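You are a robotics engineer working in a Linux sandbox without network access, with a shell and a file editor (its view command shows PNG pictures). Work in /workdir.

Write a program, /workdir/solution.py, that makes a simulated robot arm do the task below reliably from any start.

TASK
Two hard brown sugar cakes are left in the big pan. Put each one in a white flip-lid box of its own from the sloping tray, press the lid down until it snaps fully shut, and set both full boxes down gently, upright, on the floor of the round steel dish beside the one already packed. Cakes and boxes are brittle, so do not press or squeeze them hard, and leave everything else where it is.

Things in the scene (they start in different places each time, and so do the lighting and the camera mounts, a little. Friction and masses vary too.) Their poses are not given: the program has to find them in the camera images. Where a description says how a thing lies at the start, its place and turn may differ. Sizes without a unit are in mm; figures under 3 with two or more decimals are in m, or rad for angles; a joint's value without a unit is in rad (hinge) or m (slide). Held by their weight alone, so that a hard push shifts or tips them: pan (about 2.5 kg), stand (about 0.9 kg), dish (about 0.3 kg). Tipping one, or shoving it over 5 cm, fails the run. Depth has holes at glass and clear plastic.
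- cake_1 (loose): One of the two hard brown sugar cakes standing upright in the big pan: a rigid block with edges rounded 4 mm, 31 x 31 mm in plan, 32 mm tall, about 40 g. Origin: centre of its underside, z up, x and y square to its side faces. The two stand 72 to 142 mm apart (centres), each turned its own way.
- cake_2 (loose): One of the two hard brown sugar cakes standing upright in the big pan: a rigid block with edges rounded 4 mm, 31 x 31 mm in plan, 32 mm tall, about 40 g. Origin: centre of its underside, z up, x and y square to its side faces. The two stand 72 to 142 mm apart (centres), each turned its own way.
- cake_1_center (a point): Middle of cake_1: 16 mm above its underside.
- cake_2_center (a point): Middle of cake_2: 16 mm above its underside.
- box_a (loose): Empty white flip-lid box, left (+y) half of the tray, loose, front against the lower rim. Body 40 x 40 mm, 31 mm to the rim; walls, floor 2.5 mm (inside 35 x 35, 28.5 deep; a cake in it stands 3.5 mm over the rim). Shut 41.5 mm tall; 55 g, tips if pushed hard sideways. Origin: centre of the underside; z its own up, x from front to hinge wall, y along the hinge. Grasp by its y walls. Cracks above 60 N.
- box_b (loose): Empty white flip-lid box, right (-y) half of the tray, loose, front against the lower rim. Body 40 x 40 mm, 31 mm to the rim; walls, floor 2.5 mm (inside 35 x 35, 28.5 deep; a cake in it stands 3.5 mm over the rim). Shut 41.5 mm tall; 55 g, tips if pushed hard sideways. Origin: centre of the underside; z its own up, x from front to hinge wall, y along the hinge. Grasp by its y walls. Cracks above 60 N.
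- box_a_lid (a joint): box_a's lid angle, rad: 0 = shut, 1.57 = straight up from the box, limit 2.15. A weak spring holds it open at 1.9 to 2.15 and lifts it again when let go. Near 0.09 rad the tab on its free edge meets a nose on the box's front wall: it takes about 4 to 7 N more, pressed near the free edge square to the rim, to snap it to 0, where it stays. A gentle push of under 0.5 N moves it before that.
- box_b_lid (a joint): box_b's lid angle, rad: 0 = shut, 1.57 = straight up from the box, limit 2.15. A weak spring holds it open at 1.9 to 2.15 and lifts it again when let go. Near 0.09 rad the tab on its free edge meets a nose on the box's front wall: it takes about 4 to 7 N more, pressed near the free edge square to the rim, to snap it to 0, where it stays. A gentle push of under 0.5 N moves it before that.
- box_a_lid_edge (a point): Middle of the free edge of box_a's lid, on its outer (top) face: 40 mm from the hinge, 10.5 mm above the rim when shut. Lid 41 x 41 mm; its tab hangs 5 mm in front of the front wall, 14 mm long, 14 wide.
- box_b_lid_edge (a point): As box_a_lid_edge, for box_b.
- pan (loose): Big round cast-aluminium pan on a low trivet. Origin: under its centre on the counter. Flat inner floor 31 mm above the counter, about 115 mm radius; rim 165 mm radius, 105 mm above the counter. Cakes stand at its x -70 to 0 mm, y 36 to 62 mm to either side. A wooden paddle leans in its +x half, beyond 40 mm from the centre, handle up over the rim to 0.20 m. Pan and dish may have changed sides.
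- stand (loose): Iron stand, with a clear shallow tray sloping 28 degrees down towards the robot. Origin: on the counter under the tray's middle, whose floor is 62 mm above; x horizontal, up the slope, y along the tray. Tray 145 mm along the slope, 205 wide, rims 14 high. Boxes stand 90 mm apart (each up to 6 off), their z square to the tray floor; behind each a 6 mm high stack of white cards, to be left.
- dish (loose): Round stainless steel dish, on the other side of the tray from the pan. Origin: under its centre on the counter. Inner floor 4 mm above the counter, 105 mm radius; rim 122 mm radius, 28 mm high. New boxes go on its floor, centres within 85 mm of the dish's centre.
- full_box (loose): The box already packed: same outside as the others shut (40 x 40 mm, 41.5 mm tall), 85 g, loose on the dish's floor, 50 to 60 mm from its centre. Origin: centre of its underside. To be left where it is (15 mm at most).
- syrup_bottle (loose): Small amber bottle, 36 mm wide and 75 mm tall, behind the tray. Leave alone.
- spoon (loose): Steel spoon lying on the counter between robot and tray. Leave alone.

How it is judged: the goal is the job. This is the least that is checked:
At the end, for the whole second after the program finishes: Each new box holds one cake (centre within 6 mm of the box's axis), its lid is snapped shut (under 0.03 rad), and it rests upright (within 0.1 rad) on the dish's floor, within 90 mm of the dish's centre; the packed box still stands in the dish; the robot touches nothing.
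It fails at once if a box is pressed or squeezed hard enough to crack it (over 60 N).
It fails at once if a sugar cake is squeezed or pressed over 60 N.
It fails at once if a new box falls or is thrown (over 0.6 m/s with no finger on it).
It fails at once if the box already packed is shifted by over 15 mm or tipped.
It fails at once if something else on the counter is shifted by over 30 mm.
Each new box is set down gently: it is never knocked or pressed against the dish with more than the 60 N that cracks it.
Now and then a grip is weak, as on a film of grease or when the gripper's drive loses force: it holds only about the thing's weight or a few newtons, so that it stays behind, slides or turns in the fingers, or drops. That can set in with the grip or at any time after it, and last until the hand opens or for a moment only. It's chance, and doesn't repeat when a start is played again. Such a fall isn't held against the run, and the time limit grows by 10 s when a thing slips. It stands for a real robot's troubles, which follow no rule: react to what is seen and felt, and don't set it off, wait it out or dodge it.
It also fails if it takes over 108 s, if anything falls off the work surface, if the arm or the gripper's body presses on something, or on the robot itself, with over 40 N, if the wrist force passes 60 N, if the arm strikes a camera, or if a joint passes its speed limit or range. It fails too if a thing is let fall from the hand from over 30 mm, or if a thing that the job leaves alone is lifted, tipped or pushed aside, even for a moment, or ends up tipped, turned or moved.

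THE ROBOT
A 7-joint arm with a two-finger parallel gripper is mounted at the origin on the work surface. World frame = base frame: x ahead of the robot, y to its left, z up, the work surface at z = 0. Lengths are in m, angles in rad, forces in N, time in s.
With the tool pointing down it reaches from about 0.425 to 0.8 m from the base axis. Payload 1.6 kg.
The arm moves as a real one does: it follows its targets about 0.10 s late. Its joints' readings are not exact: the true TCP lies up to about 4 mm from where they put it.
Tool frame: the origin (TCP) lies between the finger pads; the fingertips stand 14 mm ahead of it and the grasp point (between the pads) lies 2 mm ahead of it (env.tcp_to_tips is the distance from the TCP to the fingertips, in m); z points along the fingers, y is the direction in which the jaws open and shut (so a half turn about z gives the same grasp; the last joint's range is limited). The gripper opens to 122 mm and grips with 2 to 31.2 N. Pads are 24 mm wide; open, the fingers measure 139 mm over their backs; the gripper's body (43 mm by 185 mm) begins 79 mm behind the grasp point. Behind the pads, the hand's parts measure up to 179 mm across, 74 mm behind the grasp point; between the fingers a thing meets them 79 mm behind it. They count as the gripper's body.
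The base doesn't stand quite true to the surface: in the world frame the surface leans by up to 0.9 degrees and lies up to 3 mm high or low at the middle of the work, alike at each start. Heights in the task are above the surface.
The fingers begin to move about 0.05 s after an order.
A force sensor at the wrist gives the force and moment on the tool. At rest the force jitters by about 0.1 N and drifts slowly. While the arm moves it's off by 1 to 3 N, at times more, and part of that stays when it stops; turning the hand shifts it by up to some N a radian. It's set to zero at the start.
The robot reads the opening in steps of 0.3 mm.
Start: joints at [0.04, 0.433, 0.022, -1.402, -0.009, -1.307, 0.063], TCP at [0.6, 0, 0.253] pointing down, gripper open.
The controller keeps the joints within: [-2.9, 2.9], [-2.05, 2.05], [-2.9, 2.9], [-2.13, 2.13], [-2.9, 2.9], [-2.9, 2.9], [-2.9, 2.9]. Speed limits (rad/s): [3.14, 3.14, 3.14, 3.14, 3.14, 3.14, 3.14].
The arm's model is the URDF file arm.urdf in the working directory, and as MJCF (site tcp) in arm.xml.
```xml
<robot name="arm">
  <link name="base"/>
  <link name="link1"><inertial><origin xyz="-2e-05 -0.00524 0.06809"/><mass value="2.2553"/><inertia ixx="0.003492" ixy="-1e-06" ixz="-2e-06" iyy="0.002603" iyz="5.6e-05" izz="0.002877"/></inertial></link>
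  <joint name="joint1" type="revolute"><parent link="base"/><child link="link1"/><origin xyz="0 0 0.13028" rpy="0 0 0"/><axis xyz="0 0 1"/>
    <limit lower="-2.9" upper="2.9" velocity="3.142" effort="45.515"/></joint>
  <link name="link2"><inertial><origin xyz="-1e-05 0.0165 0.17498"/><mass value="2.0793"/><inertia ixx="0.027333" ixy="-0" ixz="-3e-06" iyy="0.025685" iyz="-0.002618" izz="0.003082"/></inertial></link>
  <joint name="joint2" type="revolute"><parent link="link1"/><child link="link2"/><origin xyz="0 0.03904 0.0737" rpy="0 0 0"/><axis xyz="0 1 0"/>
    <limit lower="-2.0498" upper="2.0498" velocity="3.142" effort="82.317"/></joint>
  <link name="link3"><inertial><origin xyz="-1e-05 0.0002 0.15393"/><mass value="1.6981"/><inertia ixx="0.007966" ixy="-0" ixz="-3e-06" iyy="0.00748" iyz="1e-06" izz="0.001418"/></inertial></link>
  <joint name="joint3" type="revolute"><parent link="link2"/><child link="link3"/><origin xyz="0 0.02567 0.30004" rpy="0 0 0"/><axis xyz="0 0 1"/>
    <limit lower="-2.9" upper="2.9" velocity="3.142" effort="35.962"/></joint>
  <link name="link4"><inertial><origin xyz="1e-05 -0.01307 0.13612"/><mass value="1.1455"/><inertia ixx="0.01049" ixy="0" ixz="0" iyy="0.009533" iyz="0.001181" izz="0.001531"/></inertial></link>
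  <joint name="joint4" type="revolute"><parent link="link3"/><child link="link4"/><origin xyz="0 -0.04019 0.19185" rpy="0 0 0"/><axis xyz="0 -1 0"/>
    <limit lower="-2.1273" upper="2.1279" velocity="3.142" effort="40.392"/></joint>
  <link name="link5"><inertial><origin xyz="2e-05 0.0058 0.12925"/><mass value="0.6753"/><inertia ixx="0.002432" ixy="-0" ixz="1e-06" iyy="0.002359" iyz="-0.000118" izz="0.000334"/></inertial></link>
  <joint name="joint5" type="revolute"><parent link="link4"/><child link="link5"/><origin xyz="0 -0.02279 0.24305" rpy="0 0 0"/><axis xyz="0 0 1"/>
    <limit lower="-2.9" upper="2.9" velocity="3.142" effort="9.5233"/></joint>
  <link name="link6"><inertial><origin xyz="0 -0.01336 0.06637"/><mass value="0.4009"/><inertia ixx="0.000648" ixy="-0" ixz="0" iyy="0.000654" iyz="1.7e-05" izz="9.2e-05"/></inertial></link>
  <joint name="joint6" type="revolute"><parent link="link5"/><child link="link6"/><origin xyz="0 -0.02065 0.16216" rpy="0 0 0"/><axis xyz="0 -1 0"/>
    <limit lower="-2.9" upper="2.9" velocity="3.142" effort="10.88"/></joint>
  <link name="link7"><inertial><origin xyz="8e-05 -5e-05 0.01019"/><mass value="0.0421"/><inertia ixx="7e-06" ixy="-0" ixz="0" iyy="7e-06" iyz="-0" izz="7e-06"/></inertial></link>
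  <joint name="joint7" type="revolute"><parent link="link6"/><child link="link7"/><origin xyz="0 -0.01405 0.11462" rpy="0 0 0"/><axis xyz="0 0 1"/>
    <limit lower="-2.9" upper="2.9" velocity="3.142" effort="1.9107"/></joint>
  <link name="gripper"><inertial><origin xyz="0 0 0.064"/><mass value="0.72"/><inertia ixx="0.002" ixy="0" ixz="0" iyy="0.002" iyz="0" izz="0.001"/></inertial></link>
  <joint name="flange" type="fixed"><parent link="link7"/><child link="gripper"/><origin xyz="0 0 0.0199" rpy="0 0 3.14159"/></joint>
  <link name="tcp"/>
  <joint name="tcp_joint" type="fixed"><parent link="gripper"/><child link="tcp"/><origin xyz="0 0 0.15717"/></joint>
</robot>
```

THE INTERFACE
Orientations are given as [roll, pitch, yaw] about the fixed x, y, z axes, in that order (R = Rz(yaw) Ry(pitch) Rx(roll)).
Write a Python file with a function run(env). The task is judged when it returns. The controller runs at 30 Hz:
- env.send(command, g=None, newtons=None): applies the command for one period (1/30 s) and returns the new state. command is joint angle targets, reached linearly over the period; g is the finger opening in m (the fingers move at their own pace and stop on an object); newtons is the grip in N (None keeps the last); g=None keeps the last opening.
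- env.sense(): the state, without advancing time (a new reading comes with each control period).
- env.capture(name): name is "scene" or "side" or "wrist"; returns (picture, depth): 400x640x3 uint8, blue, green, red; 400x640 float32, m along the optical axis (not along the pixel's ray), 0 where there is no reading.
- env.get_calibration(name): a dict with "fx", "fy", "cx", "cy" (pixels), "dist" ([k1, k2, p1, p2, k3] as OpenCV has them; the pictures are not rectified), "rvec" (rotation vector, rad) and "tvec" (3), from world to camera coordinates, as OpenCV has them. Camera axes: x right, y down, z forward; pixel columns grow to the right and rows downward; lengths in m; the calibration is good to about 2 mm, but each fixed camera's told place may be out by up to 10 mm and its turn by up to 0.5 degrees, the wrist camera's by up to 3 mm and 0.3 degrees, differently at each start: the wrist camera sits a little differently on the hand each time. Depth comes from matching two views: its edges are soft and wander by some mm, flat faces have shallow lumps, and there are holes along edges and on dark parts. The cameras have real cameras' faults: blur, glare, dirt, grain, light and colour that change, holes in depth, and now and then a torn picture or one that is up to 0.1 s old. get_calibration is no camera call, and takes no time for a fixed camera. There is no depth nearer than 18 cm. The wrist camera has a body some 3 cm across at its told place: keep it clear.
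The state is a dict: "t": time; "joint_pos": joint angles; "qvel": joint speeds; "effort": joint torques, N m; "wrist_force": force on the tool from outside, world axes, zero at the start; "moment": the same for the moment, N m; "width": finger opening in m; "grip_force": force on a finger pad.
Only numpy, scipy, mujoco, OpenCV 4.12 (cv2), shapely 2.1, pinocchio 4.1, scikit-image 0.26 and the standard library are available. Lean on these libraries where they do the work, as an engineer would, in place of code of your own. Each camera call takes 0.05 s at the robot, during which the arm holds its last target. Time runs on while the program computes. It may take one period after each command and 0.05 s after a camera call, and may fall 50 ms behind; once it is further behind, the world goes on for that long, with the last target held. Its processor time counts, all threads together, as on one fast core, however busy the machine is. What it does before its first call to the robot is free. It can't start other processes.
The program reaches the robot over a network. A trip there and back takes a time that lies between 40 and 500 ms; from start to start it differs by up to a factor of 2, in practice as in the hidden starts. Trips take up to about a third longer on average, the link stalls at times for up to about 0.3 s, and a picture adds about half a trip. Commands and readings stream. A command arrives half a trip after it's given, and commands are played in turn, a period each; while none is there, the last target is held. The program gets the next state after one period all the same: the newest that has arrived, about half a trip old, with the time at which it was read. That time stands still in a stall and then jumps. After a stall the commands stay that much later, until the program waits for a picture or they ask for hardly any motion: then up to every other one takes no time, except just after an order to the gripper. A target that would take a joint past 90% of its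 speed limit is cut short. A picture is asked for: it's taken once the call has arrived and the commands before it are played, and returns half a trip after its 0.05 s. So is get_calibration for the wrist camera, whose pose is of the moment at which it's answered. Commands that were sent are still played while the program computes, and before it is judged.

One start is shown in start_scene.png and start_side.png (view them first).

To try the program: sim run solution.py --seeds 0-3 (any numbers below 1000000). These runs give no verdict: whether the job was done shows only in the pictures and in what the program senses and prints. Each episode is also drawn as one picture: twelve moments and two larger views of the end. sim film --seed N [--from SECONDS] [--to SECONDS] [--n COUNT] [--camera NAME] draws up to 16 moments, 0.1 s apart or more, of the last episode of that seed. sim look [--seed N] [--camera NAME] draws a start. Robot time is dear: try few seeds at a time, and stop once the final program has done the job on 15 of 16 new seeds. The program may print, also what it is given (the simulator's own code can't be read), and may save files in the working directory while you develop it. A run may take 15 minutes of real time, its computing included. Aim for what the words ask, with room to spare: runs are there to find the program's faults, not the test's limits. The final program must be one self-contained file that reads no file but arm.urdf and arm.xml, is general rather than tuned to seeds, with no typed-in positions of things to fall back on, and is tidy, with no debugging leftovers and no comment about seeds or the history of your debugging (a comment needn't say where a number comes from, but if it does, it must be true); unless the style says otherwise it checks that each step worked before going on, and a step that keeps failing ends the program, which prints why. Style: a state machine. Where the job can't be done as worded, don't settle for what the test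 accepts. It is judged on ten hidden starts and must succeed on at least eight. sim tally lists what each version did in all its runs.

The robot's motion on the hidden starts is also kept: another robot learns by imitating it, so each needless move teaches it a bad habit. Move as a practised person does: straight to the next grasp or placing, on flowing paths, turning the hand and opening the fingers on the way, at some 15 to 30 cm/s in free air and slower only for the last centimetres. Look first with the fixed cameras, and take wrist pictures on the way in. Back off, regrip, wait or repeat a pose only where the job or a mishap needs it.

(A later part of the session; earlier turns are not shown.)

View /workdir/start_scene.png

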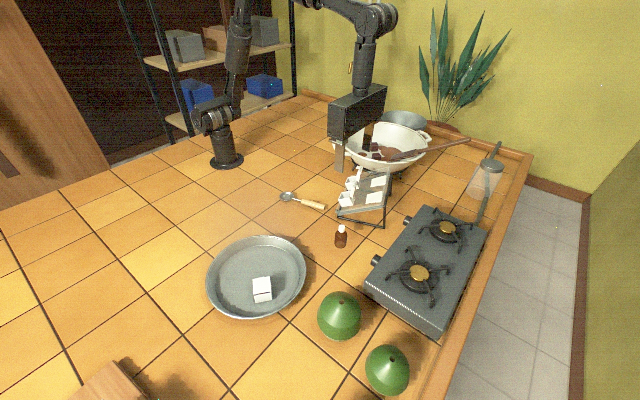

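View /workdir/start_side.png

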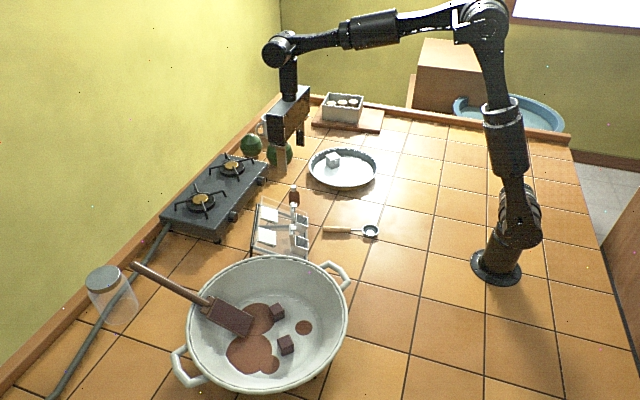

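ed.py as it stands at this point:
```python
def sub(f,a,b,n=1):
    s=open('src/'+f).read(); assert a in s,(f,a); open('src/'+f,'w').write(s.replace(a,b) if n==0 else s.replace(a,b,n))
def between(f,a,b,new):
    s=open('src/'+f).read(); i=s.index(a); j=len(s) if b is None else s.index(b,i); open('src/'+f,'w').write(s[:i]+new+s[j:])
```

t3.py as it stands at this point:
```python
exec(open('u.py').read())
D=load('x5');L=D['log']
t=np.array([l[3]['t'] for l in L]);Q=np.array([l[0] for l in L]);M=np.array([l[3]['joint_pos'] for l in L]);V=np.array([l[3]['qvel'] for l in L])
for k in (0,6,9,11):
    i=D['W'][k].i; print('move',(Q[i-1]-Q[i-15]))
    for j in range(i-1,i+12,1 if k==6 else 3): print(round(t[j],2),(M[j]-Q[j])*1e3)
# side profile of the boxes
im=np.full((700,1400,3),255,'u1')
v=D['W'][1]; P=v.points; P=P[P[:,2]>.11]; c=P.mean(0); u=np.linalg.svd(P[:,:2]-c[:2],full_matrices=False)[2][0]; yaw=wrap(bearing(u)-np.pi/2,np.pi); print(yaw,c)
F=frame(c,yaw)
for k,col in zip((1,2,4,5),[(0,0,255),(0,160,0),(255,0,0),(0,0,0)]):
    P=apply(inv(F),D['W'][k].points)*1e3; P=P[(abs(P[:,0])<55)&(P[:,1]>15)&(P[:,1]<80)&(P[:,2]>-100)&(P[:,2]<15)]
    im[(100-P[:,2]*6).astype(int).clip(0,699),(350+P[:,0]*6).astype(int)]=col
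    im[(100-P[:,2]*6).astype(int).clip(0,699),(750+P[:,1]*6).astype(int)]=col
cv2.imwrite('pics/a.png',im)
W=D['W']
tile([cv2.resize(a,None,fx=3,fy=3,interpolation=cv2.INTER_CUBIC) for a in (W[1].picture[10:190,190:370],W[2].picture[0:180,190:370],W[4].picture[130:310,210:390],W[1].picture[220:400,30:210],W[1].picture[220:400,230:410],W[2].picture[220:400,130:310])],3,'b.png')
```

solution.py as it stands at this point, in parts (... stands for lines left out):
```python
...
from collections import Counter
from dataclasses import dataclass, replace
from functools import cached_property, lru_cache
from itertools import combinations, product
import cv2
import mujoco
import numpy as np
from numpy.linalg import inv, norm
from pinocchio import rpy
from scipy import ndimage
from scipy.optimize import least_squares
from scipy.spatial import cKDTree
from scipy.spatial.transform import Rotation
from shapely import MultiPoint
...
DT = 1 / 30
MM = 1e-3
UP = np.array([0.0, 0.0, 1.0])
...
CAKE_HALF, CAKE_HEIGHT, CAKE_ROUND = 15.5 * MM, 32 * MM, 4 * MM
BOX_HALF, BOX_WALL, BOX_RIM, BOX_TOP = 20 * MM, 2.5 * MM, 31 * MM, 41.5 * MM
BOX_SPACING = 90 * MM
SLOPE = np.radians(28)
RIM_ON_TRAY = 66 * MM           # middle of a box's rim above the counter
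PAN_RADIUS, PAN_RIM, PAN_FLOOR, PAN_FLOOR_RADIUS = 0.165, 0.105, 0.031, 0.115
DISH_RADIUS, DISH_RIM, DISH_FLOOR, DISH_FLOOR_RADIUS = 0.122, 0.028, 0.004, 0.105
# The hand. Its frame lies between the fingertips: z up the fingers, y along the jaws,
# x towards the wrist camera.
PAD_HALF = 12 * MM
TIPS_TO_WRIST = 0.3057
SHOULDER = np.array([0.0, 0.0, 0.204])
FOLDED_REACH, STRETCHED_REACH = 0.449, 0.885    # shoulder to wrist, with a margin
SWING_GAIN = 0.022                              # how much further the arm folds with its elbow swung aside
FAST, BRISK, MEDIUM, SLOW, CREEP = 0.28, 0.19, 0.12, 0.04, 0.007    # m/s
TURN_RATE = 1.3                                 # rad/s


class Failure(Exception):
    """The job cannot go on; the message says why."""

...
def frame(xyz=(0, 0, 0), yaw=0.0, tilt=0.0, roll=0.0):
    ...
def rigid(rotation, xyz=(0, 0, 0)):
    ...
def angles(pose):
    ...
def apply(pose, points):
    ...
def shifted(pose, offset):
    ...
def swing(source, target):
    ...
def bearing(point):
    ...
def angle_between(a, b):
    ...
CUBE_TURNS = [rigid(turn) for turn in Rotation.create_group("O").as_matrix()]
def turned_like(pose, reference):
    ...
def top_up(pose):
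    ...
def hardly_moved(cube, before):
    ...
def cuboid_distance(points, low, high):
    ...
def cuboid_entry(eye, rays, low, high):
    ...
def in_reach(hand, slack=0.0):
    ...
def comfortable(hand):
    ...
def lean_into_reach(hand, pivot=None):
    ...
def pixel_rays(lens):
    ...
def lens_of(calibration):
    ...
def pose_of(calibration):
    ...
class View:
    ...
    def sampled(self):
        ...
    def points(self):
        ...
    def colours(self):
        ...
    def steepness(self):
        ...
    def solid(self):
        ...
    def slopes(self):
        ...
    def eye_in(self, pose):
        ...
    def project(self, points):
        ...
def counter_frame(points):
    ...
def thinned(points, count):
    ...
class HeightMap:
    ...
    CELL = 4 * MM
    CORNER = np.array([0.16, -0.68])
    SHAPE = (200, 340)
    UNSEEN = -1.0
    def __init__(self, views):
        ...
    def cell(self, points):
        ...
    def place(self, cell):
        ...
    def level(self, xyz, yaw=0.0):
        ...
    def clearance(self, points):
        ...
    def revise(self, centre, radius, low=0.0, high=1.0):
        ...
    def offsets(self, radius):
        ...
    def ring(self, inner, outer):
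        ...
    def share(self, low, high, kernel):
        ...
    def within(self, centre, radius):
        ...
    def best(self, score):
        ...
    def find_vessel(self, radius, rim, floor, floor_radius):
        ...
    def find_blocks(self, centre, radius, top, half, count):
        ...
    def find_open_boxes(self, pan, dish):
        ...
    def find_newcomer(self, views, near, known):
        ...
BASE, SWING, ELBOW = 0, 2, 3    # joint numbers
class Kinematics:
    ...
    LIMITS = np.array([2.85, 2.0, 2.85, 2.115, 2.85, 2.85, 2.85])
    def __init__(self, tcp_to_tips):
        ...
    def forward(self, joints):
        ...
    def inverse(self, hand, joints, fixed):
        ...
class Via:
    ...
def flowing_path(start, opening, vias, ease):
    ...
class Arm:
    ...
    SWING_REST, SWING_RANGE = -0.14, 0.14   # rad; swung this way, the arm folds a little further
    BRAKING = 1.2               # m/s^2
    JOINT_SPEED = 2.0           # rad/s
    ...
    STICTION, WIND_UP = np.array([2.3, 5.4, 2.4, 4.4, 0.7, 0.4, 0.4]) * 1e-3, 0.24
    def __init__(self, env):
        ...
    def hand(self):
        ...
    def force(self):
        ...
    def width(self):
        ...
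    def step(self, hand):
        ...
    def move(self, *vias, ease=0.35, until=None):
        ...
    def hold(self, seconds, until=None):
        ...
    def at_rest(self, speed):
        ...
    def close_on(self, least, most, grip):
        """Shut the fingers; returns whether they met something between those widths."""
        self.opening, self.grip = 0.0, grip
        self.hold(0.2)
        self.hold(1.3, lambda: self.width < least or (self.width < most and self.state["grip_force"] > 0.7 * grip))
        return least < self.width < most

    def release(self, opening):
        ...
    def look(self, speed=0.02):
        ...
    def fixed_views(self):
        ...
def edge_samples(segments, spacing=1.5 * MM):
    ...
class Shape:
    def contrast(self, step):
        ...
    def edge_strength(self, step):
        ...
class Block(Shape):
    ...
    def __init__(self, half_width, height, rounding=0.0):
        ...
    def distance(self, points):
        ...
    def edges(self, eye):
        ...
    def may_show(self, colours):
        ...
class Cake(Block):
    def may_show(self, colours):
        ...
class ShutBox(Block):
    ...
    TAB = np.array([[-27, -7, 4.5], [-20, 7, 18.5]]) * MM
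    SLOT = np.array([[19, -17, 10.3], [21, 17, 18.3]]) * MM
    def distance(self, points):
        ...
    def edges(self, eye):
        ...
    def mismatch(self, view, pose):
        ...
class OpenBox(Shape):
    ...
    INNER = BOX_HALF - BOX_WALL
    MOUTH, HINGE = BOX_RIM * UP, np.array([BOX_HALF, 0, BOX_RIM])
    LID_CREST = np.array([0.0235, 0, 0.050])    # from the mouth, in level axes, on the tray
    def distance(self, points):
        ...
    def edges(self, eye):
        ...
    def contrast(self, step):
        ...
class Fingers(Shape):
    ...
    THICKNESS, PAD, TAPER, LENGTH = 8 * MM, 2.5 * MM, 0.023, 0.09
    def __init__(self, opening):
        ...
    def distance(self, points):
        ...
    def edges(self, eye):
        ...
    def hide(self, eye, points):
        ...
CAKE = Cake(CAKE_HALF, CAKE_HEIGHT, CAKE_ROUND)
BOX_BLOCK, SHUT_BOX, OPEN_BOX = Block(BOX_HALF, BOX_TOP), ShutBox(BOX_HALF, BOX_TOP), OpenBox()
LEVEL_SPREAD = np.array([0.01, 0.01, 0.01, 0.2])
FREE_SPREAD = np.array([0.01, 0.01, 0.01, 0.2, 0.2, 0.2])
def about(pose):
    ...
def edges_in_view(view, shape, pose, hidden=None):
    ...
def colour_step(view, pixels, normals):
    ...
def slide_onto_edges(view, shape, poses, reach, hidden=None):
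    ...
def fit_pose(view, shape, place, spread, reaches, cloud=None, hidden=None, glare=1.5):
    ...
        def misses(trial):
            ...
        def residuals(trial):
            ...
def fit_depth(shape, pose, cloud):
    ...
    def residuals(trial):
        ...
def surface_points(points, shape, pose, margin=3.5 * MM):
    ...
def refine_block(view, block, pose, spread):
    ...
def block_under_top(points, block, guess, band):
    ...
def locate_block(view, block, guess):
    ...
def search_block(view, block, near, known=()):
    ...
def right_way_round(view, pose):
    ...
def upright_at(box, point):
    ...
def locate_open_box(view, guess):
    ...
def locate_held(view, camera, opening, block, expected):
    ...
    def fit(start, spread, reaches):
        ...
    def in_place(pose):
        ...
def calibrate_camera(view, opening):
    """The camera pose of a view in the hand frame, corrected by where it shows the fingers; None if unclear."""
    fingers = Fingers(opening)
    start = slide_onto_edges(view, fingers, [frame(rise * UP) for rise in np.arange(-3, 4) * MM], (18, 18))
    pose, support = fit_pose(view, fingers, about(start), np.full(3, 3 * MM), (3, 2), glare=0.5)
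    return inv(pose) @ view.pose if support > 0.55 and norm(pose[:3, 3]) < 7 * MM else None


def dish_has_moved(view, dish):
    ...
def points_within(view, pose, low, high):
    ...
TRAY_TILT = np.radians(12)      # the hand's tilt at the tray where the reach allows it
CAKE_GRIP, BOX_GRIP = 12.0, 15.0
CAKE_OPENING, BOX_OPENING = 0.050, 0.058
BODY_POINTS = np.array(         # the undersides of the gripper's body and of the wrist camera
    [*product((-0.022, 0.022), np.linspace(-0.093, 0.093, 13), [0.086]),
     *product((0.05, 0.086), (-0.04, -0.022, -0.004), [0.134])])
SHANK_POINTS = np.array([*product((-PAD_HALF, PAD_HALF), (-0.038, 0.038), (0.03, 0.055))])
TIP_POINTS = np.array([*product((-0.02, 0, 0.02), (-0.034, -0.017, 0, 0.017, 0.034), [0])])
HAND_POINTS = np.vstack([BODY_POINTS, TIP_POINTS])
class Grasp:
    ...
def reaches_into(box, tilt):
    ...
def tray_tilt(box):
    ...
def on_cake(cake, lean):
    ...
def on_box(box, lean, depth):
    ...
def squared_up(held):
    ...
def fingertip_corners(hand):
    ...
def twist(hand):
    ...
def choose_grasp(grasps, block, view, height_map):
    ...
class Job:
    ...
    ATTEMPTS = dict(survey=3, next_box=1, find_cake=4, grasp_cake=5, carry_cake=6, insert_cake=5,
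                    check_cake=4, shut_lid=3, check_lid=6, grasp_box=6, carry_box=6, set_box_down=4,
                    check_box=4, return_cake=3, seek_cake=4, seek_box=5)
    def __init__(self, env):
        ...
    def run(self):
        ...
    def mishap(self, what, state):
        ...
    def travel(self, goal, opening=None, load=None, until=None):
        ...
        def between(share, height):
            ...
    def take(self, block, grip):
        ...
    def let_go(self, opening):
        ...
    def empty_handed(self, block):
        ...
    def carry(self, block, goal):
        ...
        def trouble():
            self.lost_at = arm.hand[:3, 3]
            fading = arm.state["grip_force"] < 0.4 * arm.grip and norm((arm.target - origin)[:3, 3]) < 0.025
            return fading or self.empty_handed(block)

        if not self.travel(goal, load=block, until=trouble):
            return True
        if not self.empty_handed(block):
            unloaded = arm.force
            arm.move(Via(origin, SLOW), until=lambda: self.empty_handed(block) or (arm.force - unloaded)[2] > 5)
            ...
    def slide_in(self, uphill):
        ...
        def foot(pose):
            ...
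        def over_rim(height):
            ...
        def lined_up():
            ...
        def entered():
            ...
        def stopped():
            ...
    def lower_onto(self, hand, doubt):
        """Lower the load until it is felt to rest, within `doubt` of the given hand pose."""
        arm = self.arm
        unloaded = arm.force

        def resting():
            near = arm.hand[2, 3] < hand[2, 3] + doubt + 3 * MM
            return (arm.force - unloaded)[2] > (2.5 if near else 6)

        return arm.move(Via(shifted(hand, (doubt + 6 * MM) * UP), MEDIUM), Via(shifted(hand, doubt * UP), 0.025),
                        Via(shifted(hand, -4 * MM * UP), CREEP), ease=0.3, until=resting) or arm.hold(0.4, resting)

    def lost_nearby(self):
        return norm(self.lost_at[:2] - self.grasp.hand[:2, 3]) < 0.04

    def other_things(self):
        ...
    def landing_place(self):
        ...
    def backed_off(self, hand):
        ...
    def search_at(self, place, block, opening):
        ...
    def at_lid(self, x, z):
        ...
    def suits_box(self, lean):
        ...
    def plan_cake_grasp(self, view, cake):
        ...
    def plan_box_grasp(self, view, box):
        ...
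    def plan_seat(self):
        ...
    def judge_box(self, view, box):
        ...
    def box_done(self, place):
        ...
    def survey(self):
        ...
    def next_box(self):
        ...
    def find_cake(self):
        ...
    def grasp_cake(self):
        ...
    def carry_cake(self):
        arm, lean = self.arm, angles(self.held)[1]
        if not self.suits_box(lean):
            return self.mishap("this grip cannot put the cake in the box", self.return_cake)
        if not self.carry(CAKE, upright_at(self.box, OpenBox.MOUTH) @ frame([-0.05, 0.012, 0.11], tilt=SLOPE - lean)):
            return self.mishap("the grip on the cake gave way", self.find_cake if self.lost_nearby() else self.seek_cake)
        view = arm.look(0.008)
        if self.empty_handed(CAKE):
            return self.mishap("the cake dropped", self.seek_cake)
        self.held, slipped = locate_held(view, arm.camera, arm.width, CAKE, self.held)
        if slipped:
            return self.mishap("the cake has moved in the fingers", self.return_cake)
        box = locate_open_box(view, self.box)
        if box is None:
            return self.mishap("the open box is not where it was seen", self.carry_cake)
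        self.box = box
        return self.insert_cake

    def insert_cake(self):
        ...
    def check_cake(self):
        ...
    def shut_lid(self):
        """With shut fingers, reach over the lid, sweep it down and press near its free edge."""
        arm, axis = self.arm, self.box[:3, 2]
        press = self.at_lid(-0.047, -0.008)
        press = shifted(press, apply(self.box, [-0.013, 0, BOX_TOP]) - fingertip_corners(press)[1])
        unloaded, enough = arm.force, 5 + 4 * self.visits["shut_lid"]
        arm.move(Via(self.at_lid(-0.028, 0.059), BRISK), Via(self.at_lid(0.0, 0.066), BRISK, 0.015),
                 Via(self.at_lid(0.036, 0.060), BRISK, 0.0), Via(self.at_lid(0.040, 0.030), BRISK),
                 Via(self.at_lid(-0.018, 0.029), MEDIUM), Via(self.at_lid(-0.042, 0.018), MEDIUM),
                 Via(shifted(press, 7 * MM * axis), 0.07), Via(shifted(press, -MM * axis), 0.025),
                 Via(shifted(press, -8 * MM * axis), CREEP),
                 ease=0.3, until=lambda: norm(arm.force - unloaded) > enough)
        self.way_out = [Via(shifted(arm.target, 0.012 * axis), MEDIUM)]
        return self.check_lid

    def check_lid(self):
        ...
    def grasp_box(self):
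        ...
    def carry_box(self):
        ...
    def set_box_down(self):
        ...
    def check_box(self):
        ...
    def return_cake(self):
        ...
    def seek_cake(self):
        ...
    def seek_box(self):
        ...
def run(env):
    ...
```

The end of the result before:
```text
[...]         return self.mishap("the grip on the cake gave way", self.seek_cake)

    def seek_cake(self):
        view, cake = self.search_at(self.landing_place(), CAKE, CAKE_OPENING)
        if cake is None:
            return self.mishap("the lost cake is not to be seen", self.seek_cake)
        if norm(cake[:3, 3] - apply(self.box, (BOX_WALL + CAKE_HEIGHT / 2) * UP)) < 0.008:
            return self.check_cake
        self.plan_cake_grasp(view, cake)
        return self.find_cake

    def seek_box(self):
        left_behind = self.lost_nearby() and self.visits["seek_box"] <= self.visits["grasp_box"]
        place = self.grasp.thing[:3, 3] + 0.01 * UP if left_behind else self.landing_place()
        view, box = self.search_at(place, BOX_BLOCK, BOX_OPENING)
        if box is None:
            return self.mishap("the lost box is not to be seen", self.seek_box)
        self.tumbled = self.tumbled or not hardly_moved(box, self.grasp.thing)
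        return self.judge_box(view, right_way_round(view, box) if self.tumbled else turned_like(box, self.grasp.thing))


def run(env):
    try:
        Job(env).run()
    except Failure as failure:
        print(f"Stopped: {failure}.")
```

```bash
cd /workdir; python - <<'E'
from ed import *
sub('e_job.py','''            return self.mishap("the grip on the cake gave way", self.find_cake if self.lost_nearby() else self.seek_cake)''','''            recover = self.find_cake if self.lost_nearby() else self.seek_cake
            return self.mishap("the grip on the cake gave way", recover)''')
sub('e_job.py','Via(origin, SLOW)','Via(origin, GENTLE)')
sub('e_job.py','axis), 0.025)','axis), GENTLE)');sub('e_job.py','UP), 0.025)','UP), GENTLE)')
sub('a_base.py','SLOW, CREEP = 0.28, 0.19, 0.12, 0.04, 0.007','SLOW, GENTLE, CREEP = 0.28, 0.19, 0.12, 0.04, 0.025, 0.007')
sub('c_arm.py','self.state["grip_force"] > 0.7 * grip','self.state["grip_force"] > 1')
E
cat src/*.py > solution.py
cat > t25.py <<'E'
exec(open('u.py').read())
R=[]
ob=HeightMap.best
def best(self,score):
    r=ob(self,score);S.append(r[1]);return r
HeightMap.best=best
for f in glob.glob('data/s[0-9]*.pkl'):
    if '100' in f: continue
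    D=load(f[6:-4]);m=HeightMap([replace(x,stride=1) for x in D['V'][:2]]);S=[]
    pan=m.find_vessel(PAN_RADIUS,PAN_RIM,PAN_FLOOR,PAN_FLOOR_RADIUS);dish=m.find_vessel(DISH_RADIUS,DISH_RIM,DISH_FLOOR,DISH_FLOOR_RADIUS)
    m.find_blocks(dish,.08,.0455,.02,1);c=m.find_blocks(pan,.105,.063,.0155,3);r=(S+[0])[:6];S=[];m.find_open_boxes(pan,dish)
    cams=[v.pose[:3,3] for v in D['V'][:2]];d=9;q4=0
    for l in D['log'][::5]:
        KIN.forward(l[3]['joint_pos']);d=min(d,min(norm(KIN.data.xpos-c,axis=1).min() for c in cams));q4=max(q4,abs(l[3]['joint_pos'][3]))
    R.append(r+[max(S),d,q4,norm((D['notes'][-1][4]-D['cam'])[:3,3])*1e3])
np.set_printoptions(precision=3);print(len(R),'pan dish packed cake1 cake2 third tray camdist q4 calib');print(np.min(R,0),np.max(R,0),sep='\n')
E
python t25.py
```

```text
52 pan dish packed cake1 cake2 third tray camdist q4 calib
[0.667 0.686 0.711 0.748 0.735 0.283 0.768 0.268 1.748 0.233]
[0.773 0.847 0.948 0.948 0.928 0.422 0.914 0.618 2.116 5.978]
```

```bash
cd /workdir; sed -i 's/norm(pose\[:3, 3\]) < 7 \* MM else None/norm(pose[:3, 3]) < 8 * MM else None/' src/d_fit.py; cat src/*.py > solution.py; sim run solution.py --seeds 200-207 > fin1.txt; sed 's/(forces smoothed.*limit)//' fin1.txt | grep -v -e printed -e drawn
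cat > ends.py <<'E'
import sys,re,cv2,numpy as np
ims=[]
for s,f in re.findall(r'seed (\d+) drawn, picture: (\S+)',open(sys.argv[1]).read()):
    im=cv2.resize(cv2.imread(f)[675:],None,fx=.75,fy=.75,interpolation=cv2.INTER_AREA);cv2.putText(im,s,(380,25),0,.8,(0,255,0),2);ims.append(im)
cv2.imwrite('pics/a.png',np.vstack([np.hstack(ims[i:i+2]) for i in range(0,len(ims),2)]))
E
python ends.py fin1.txt
```

View /workdir/pics/a.png

```text
seed 200: ran (48.48 s, 0.57 s of it while the program computed)
  peaks : {'wrist_N': 16.83, 'joint_speed': 0.44}
    Both boxes are packed, shut and standing in the dish.
seed 201: ran (42.54 s, 0.49 s of it while the program computed)
  peaks : {'wrist_N': 15.92, 'joint_speed': 0.42}
    Both boxes are packed, shut and standing in the dish.
seed 202: ran (47.78 s, 0.51 s of it while the program computed)
  peaks : {'wrist_N': 16.04, 'joint_speed': 0.38}
    Both boxes are packed, shut and standing in the dish.
seed 203: ran (47.23 s, 0.55 s of it while the program computed)
  peaks : {'wrist_N': 20.12, 'joint_speed': 0.27}
    Both boxes are packed, shut and standing in the dish.
seed 204: ran (45.83 s, 0.51 s of it while the program computed)
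  peaks : {'wrist_N': 15.22, 'joint_speed': 0.23}
    Both boxes are packed, shut and standing in the dish.
seed 205: ran (47.03 s, 0.53 s of it while the program computed)
  peaks : {'wrist_N': 16.02, 'joint_speed': 0.36}
    Both boxes are packed, shut and standing in the dish.
seed 206: ran (47.26 s, 0.56 s of it while the program computed)
  peaks : {'wrist_N': 16.75, 'joint_speed': 0.28}
    Both boxes are packed, shut and standing in the dish.
seed 207: ran (46.28 s, 0.55 s of it while the program computed)
  peaks : {'wrist_N': 18.34, 'joint_speed': 0.31}
    Both boxes are packed, shut and standing in the dish.
8 run
```

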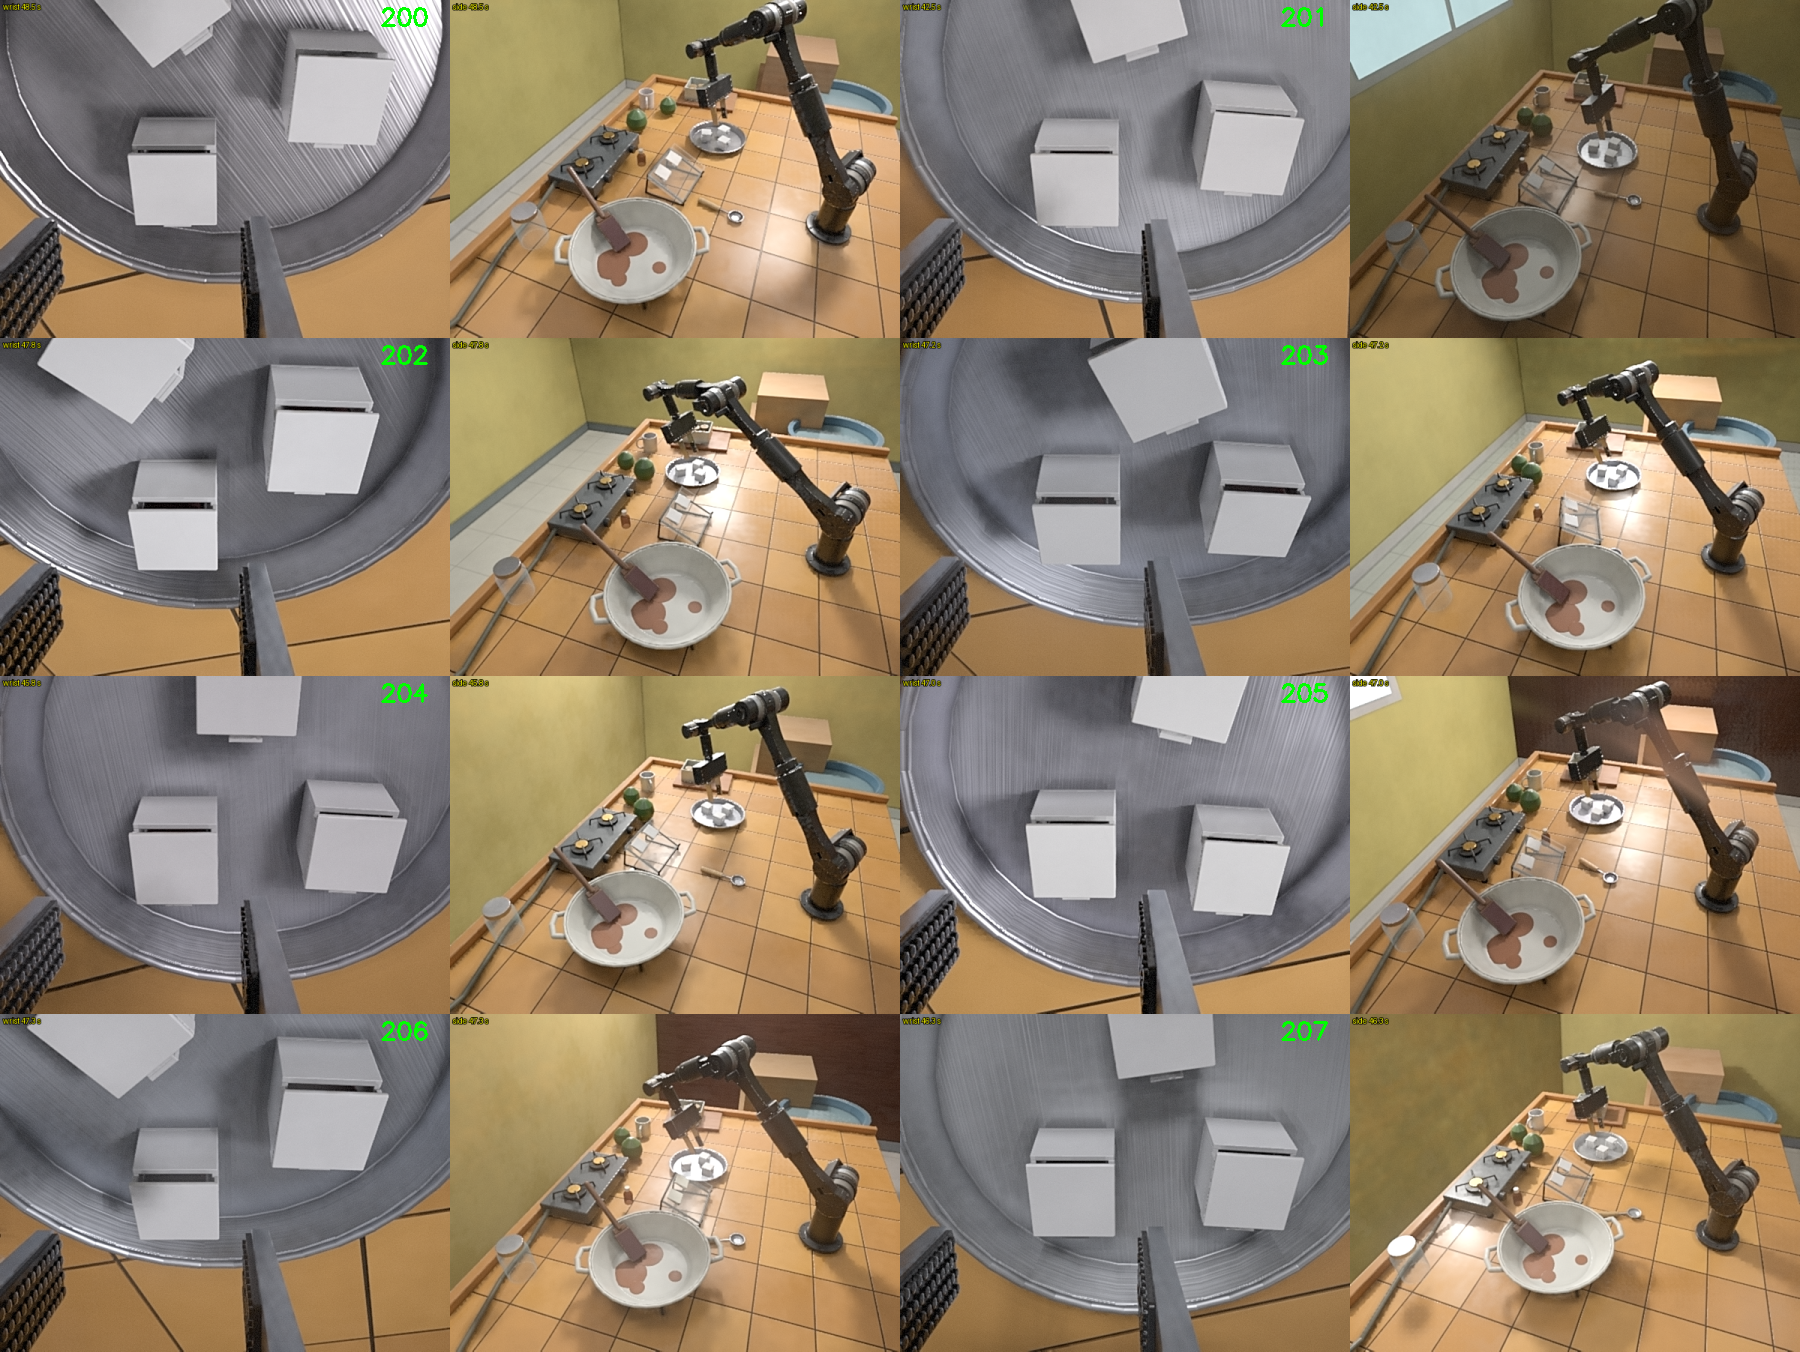

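```bash
cd /workdir; sim run solution.py --seeds 208-215 > fin2.txt; sed 's/(forces smoothed.*limit)//' fin2.txt | grep -v -e printed -e drawn; python ends.py fin2.txt; python - <<'E'
exec(open('u.py').read())
ims=[]
for s in range(40,48):
    D=load(s);a,b=[cv2.equalizeHist(cv2.cvtColor(v.picture,cv2.COLOR_BGR2GRAY)) for v in (D['V'][1],D['V'][-1])]
    ims.append(cv2.resize(np.dstack([b,b,a])[110:400,150:450],None,fx=1.5,fy=1.5))
tile(ims,4,'b.png')
E
```

View /workdir/pics/a.png

View /workdir/pics/b.png

```text
seed 208: ran (45.68 s, 0.55 s of it while the program computed)
  peaks : {'wrist_N': 16.83, 'joint_speed': 0.5}
    Both boxes are packed, shut and standing in the dish.
seed 209: ran (46.58 s, 0.53 s of it while the program computed)
  peaks : {'wrist_N': 19.72, 'joint_speed': 0.22}
    Both boxes are packed, shut and standing in the dish.
seed 210: ran (43.58 s, 0.68 s of it while the program computed)
  peaks : {'wrist_N': 13.56, 'joint_speed': 0.31}
    Both boxes are packed, shut and standing in the dish.
seed 211: ran (46.57 s, 0.78 s of it while the program computed)
  peaks : {'wrist_N': 17.25, 'joint_speed': 0.38}
    Both boxes are packed, shut and standing in the dish.
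seed 212: ran (45.12 s, 0.48 s of it while the program computed)
  peaks : {'wrist_N': 16.57, 'joint_speed': 0.23}
    Both boxes are packed, shut and standing in the dish.
seed 213: ran (49.23 s, 0.5 s of it while the program computed)
  peaks : {'wrist_N': 18.04, 'joint_speed': 0.36}
    Both boxes are packed, shut and standing in the dish.
seed 214: ran (44.33 s, 0.69 s of it while the program computed)
  peaks : {'wrist_N': 14.75, 'joint_speed': 0.3}
    Both boxes are packed, shut and standing in the dish.
seed 215: ran (46.34 s, 0.52 s of it while the program computed)
  peaks : {'wrist_N': 24.95, 'joint_speed': 0.34}
    Both boxes are packed, shut and standing in the dish.
8 run
```

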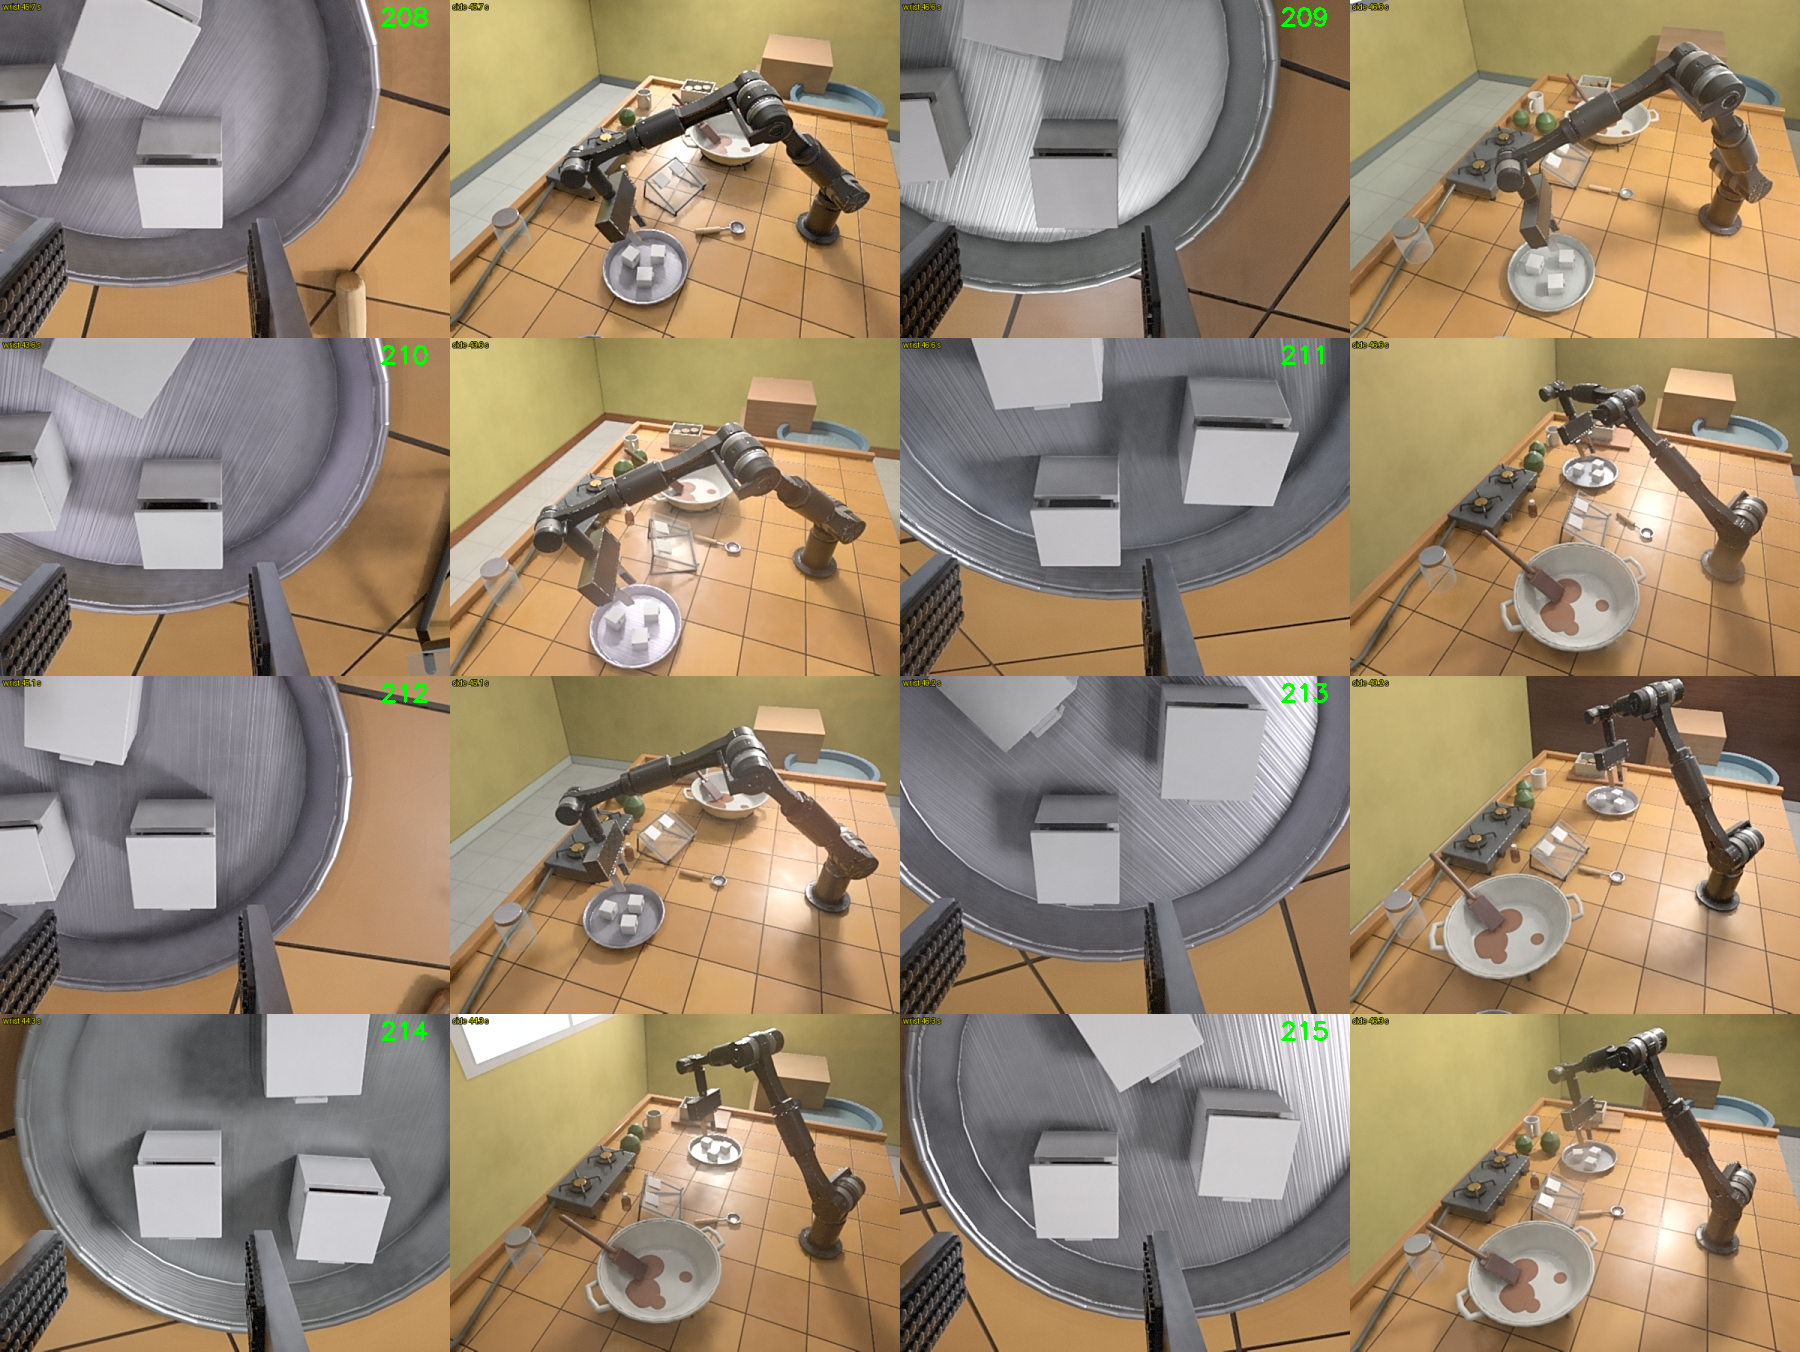

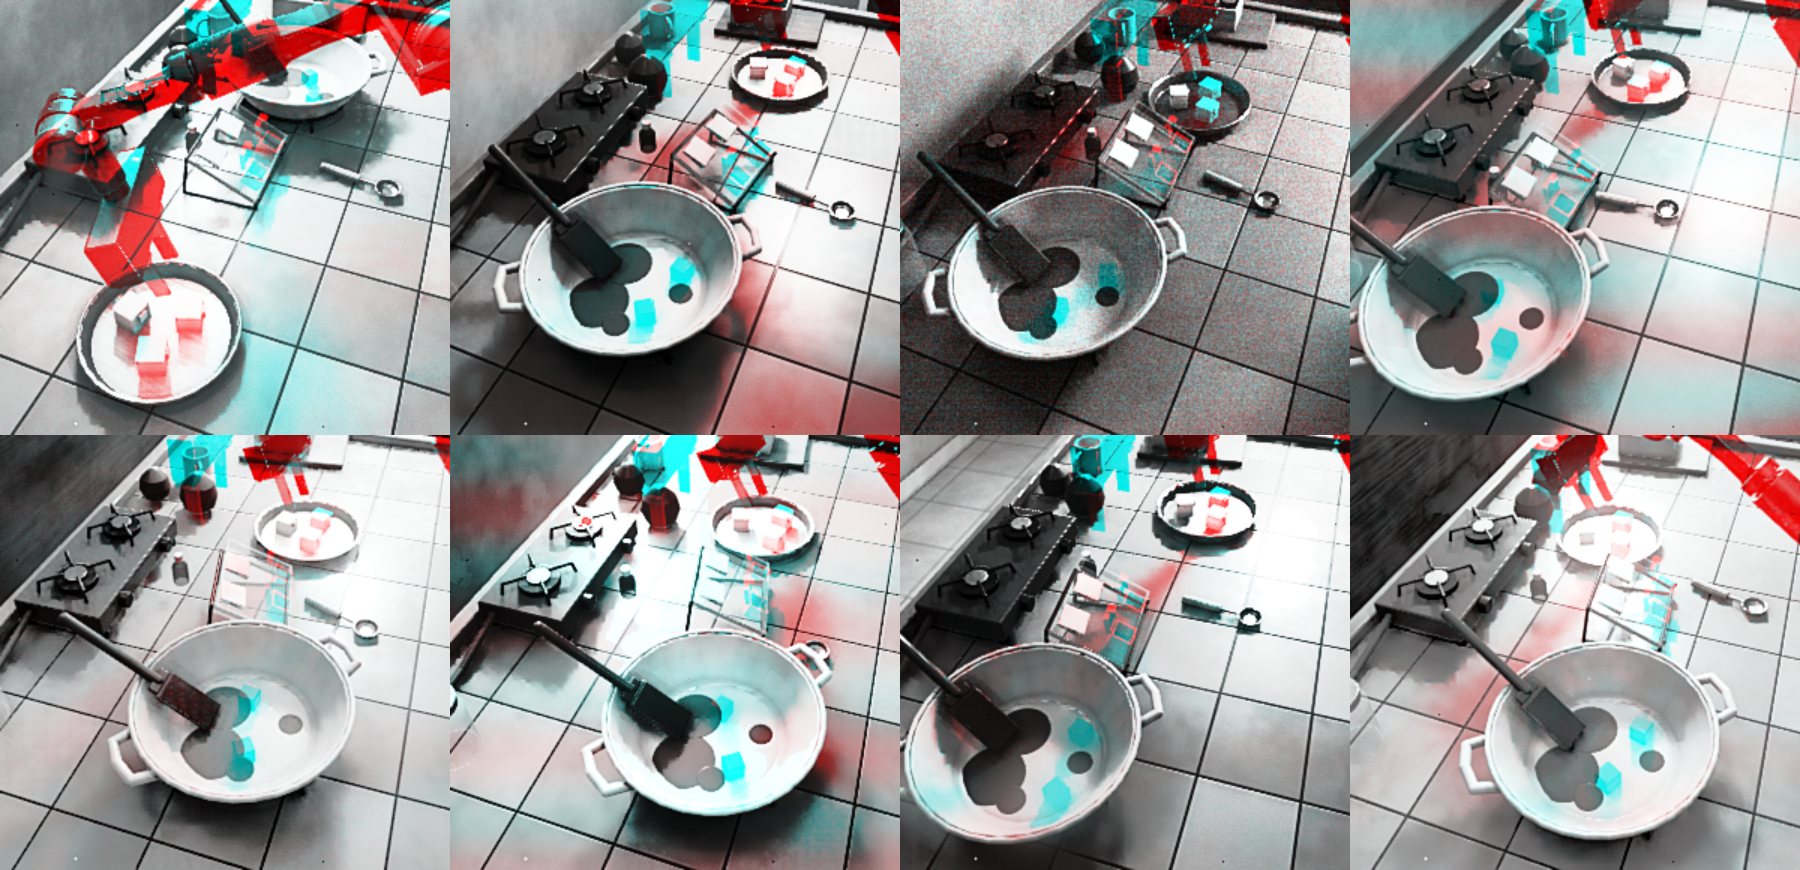

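```bash
cd /workdir; sim tally | tail -4; grep -n -i -e seed -e dbg -e pickle -e 'open(' solution.py
```

```text
version 22, dev.py: 1 runs, on seeds 52; peak wrist force 26 N, highest fall 2 mm, largest shift of a thing to be left alone 1 mm
version 23, dev.py: 2 runs, on seeds 53-54; peak wrist force 20 N, highest fall 35 mm, largest shift of a thing to be left alone 4 mm
version 24, dev.py: 1 runs, on seeds 55; peak wrist force 15 N, highest fall 3 mm, largest shift of a thing to be left alone 0 mm
version 25, solution.py as it stands: 16 runs, on seeds 200-215; peak wrist force 25 N, highest fall 6 mm, largest shift of a thing to be left alone 2 mm
826:    seeds = points[np.unique(np.round(points / 0.011), axis=0, return_index=True)[1]]
827:    for seed in seeds[np.argsort(norm(seeds[:, :2] - near[:2], axis=1))][:250]:
828:        patch = points[tree.query_ball_point(seed, 8 * MM)]
829:        if len(patch) < 60 or any(norm(pose[:3, 3] - seed) < 0.035 for pose in found):
836:        pose = block_under_top(points[tree.query_ball_point(seed, 0.06)], block, guess, 3.5 * MM)
```

```bash
cd /workdir; sim tally | cut -c1-190
```

```text
versions 1-13: 62 runs
version 14, dev.py: 3 runs, on seeds 34-36; peak wrist force 19 N, highest fall 55 mm, largest shift of a thing to be left alone 0 mm
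version 15, dev.py: 3 runs, on seeds 37-39; peak wrist force 18 N, highest fall 103 mm, largest shift of a thing to be left alone 1 mm
version 16, dev.py: 2 runs, on seeds 38-39; peak wrist force 20 N, highest fall 77 mm, largest shift of a thing to be left alone 1 mm
version 17, dev.py: 1 runs, on seeds 33; peak wrist force 21 N, highest fall 68 mm, largest shift of a thing to be left alone 0 mm
version 18, dev.py: 1 runs, on seeds 36; peak wrist force 18 N, highest fall 74 mm, largest shift of a thing to be left alone 0 mm
version 19, dev.py: 8 runs, on seeds 40-47; peak wrist force 23 N, highest fall 8 mm, largest shift of a thing to be left alone 0 mm
version 20, dev.py: 1 runs, on seeds 50; peak wrist force 13 N, highest fall 3 mm, largest shift of a thing to be left alone 0 mm
version 21, dev.py: 1 runs, on seeds 51; peak wrist force 14 N, highest fall 4 mm, largest shift of a thing to be left alone 0 mm
version 22, dev.py: 1 runs, on seeds 52; peak wrist force 26 N, highest fall 2 mm, largest shift of a thing to be left alone 1 mm
version 23, dev.py: 2 runs, on seeds 53-54; peak wrist force 20 N, highest fall 35 mm, largest shift of a thing to be left alone 4 mm
version 24, dev.py: 1 runs, on seeds 55; peak wrist force 15 N, highest fall 3 mm, largest shift of a thing to be left alone 0 mm
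version 25, solution.py as it stands: 16 runs, on seeds 200-215; peak wrist force 25 N, highest fall 6 mm, largest shift of a thing to be left alone 2 mm
```

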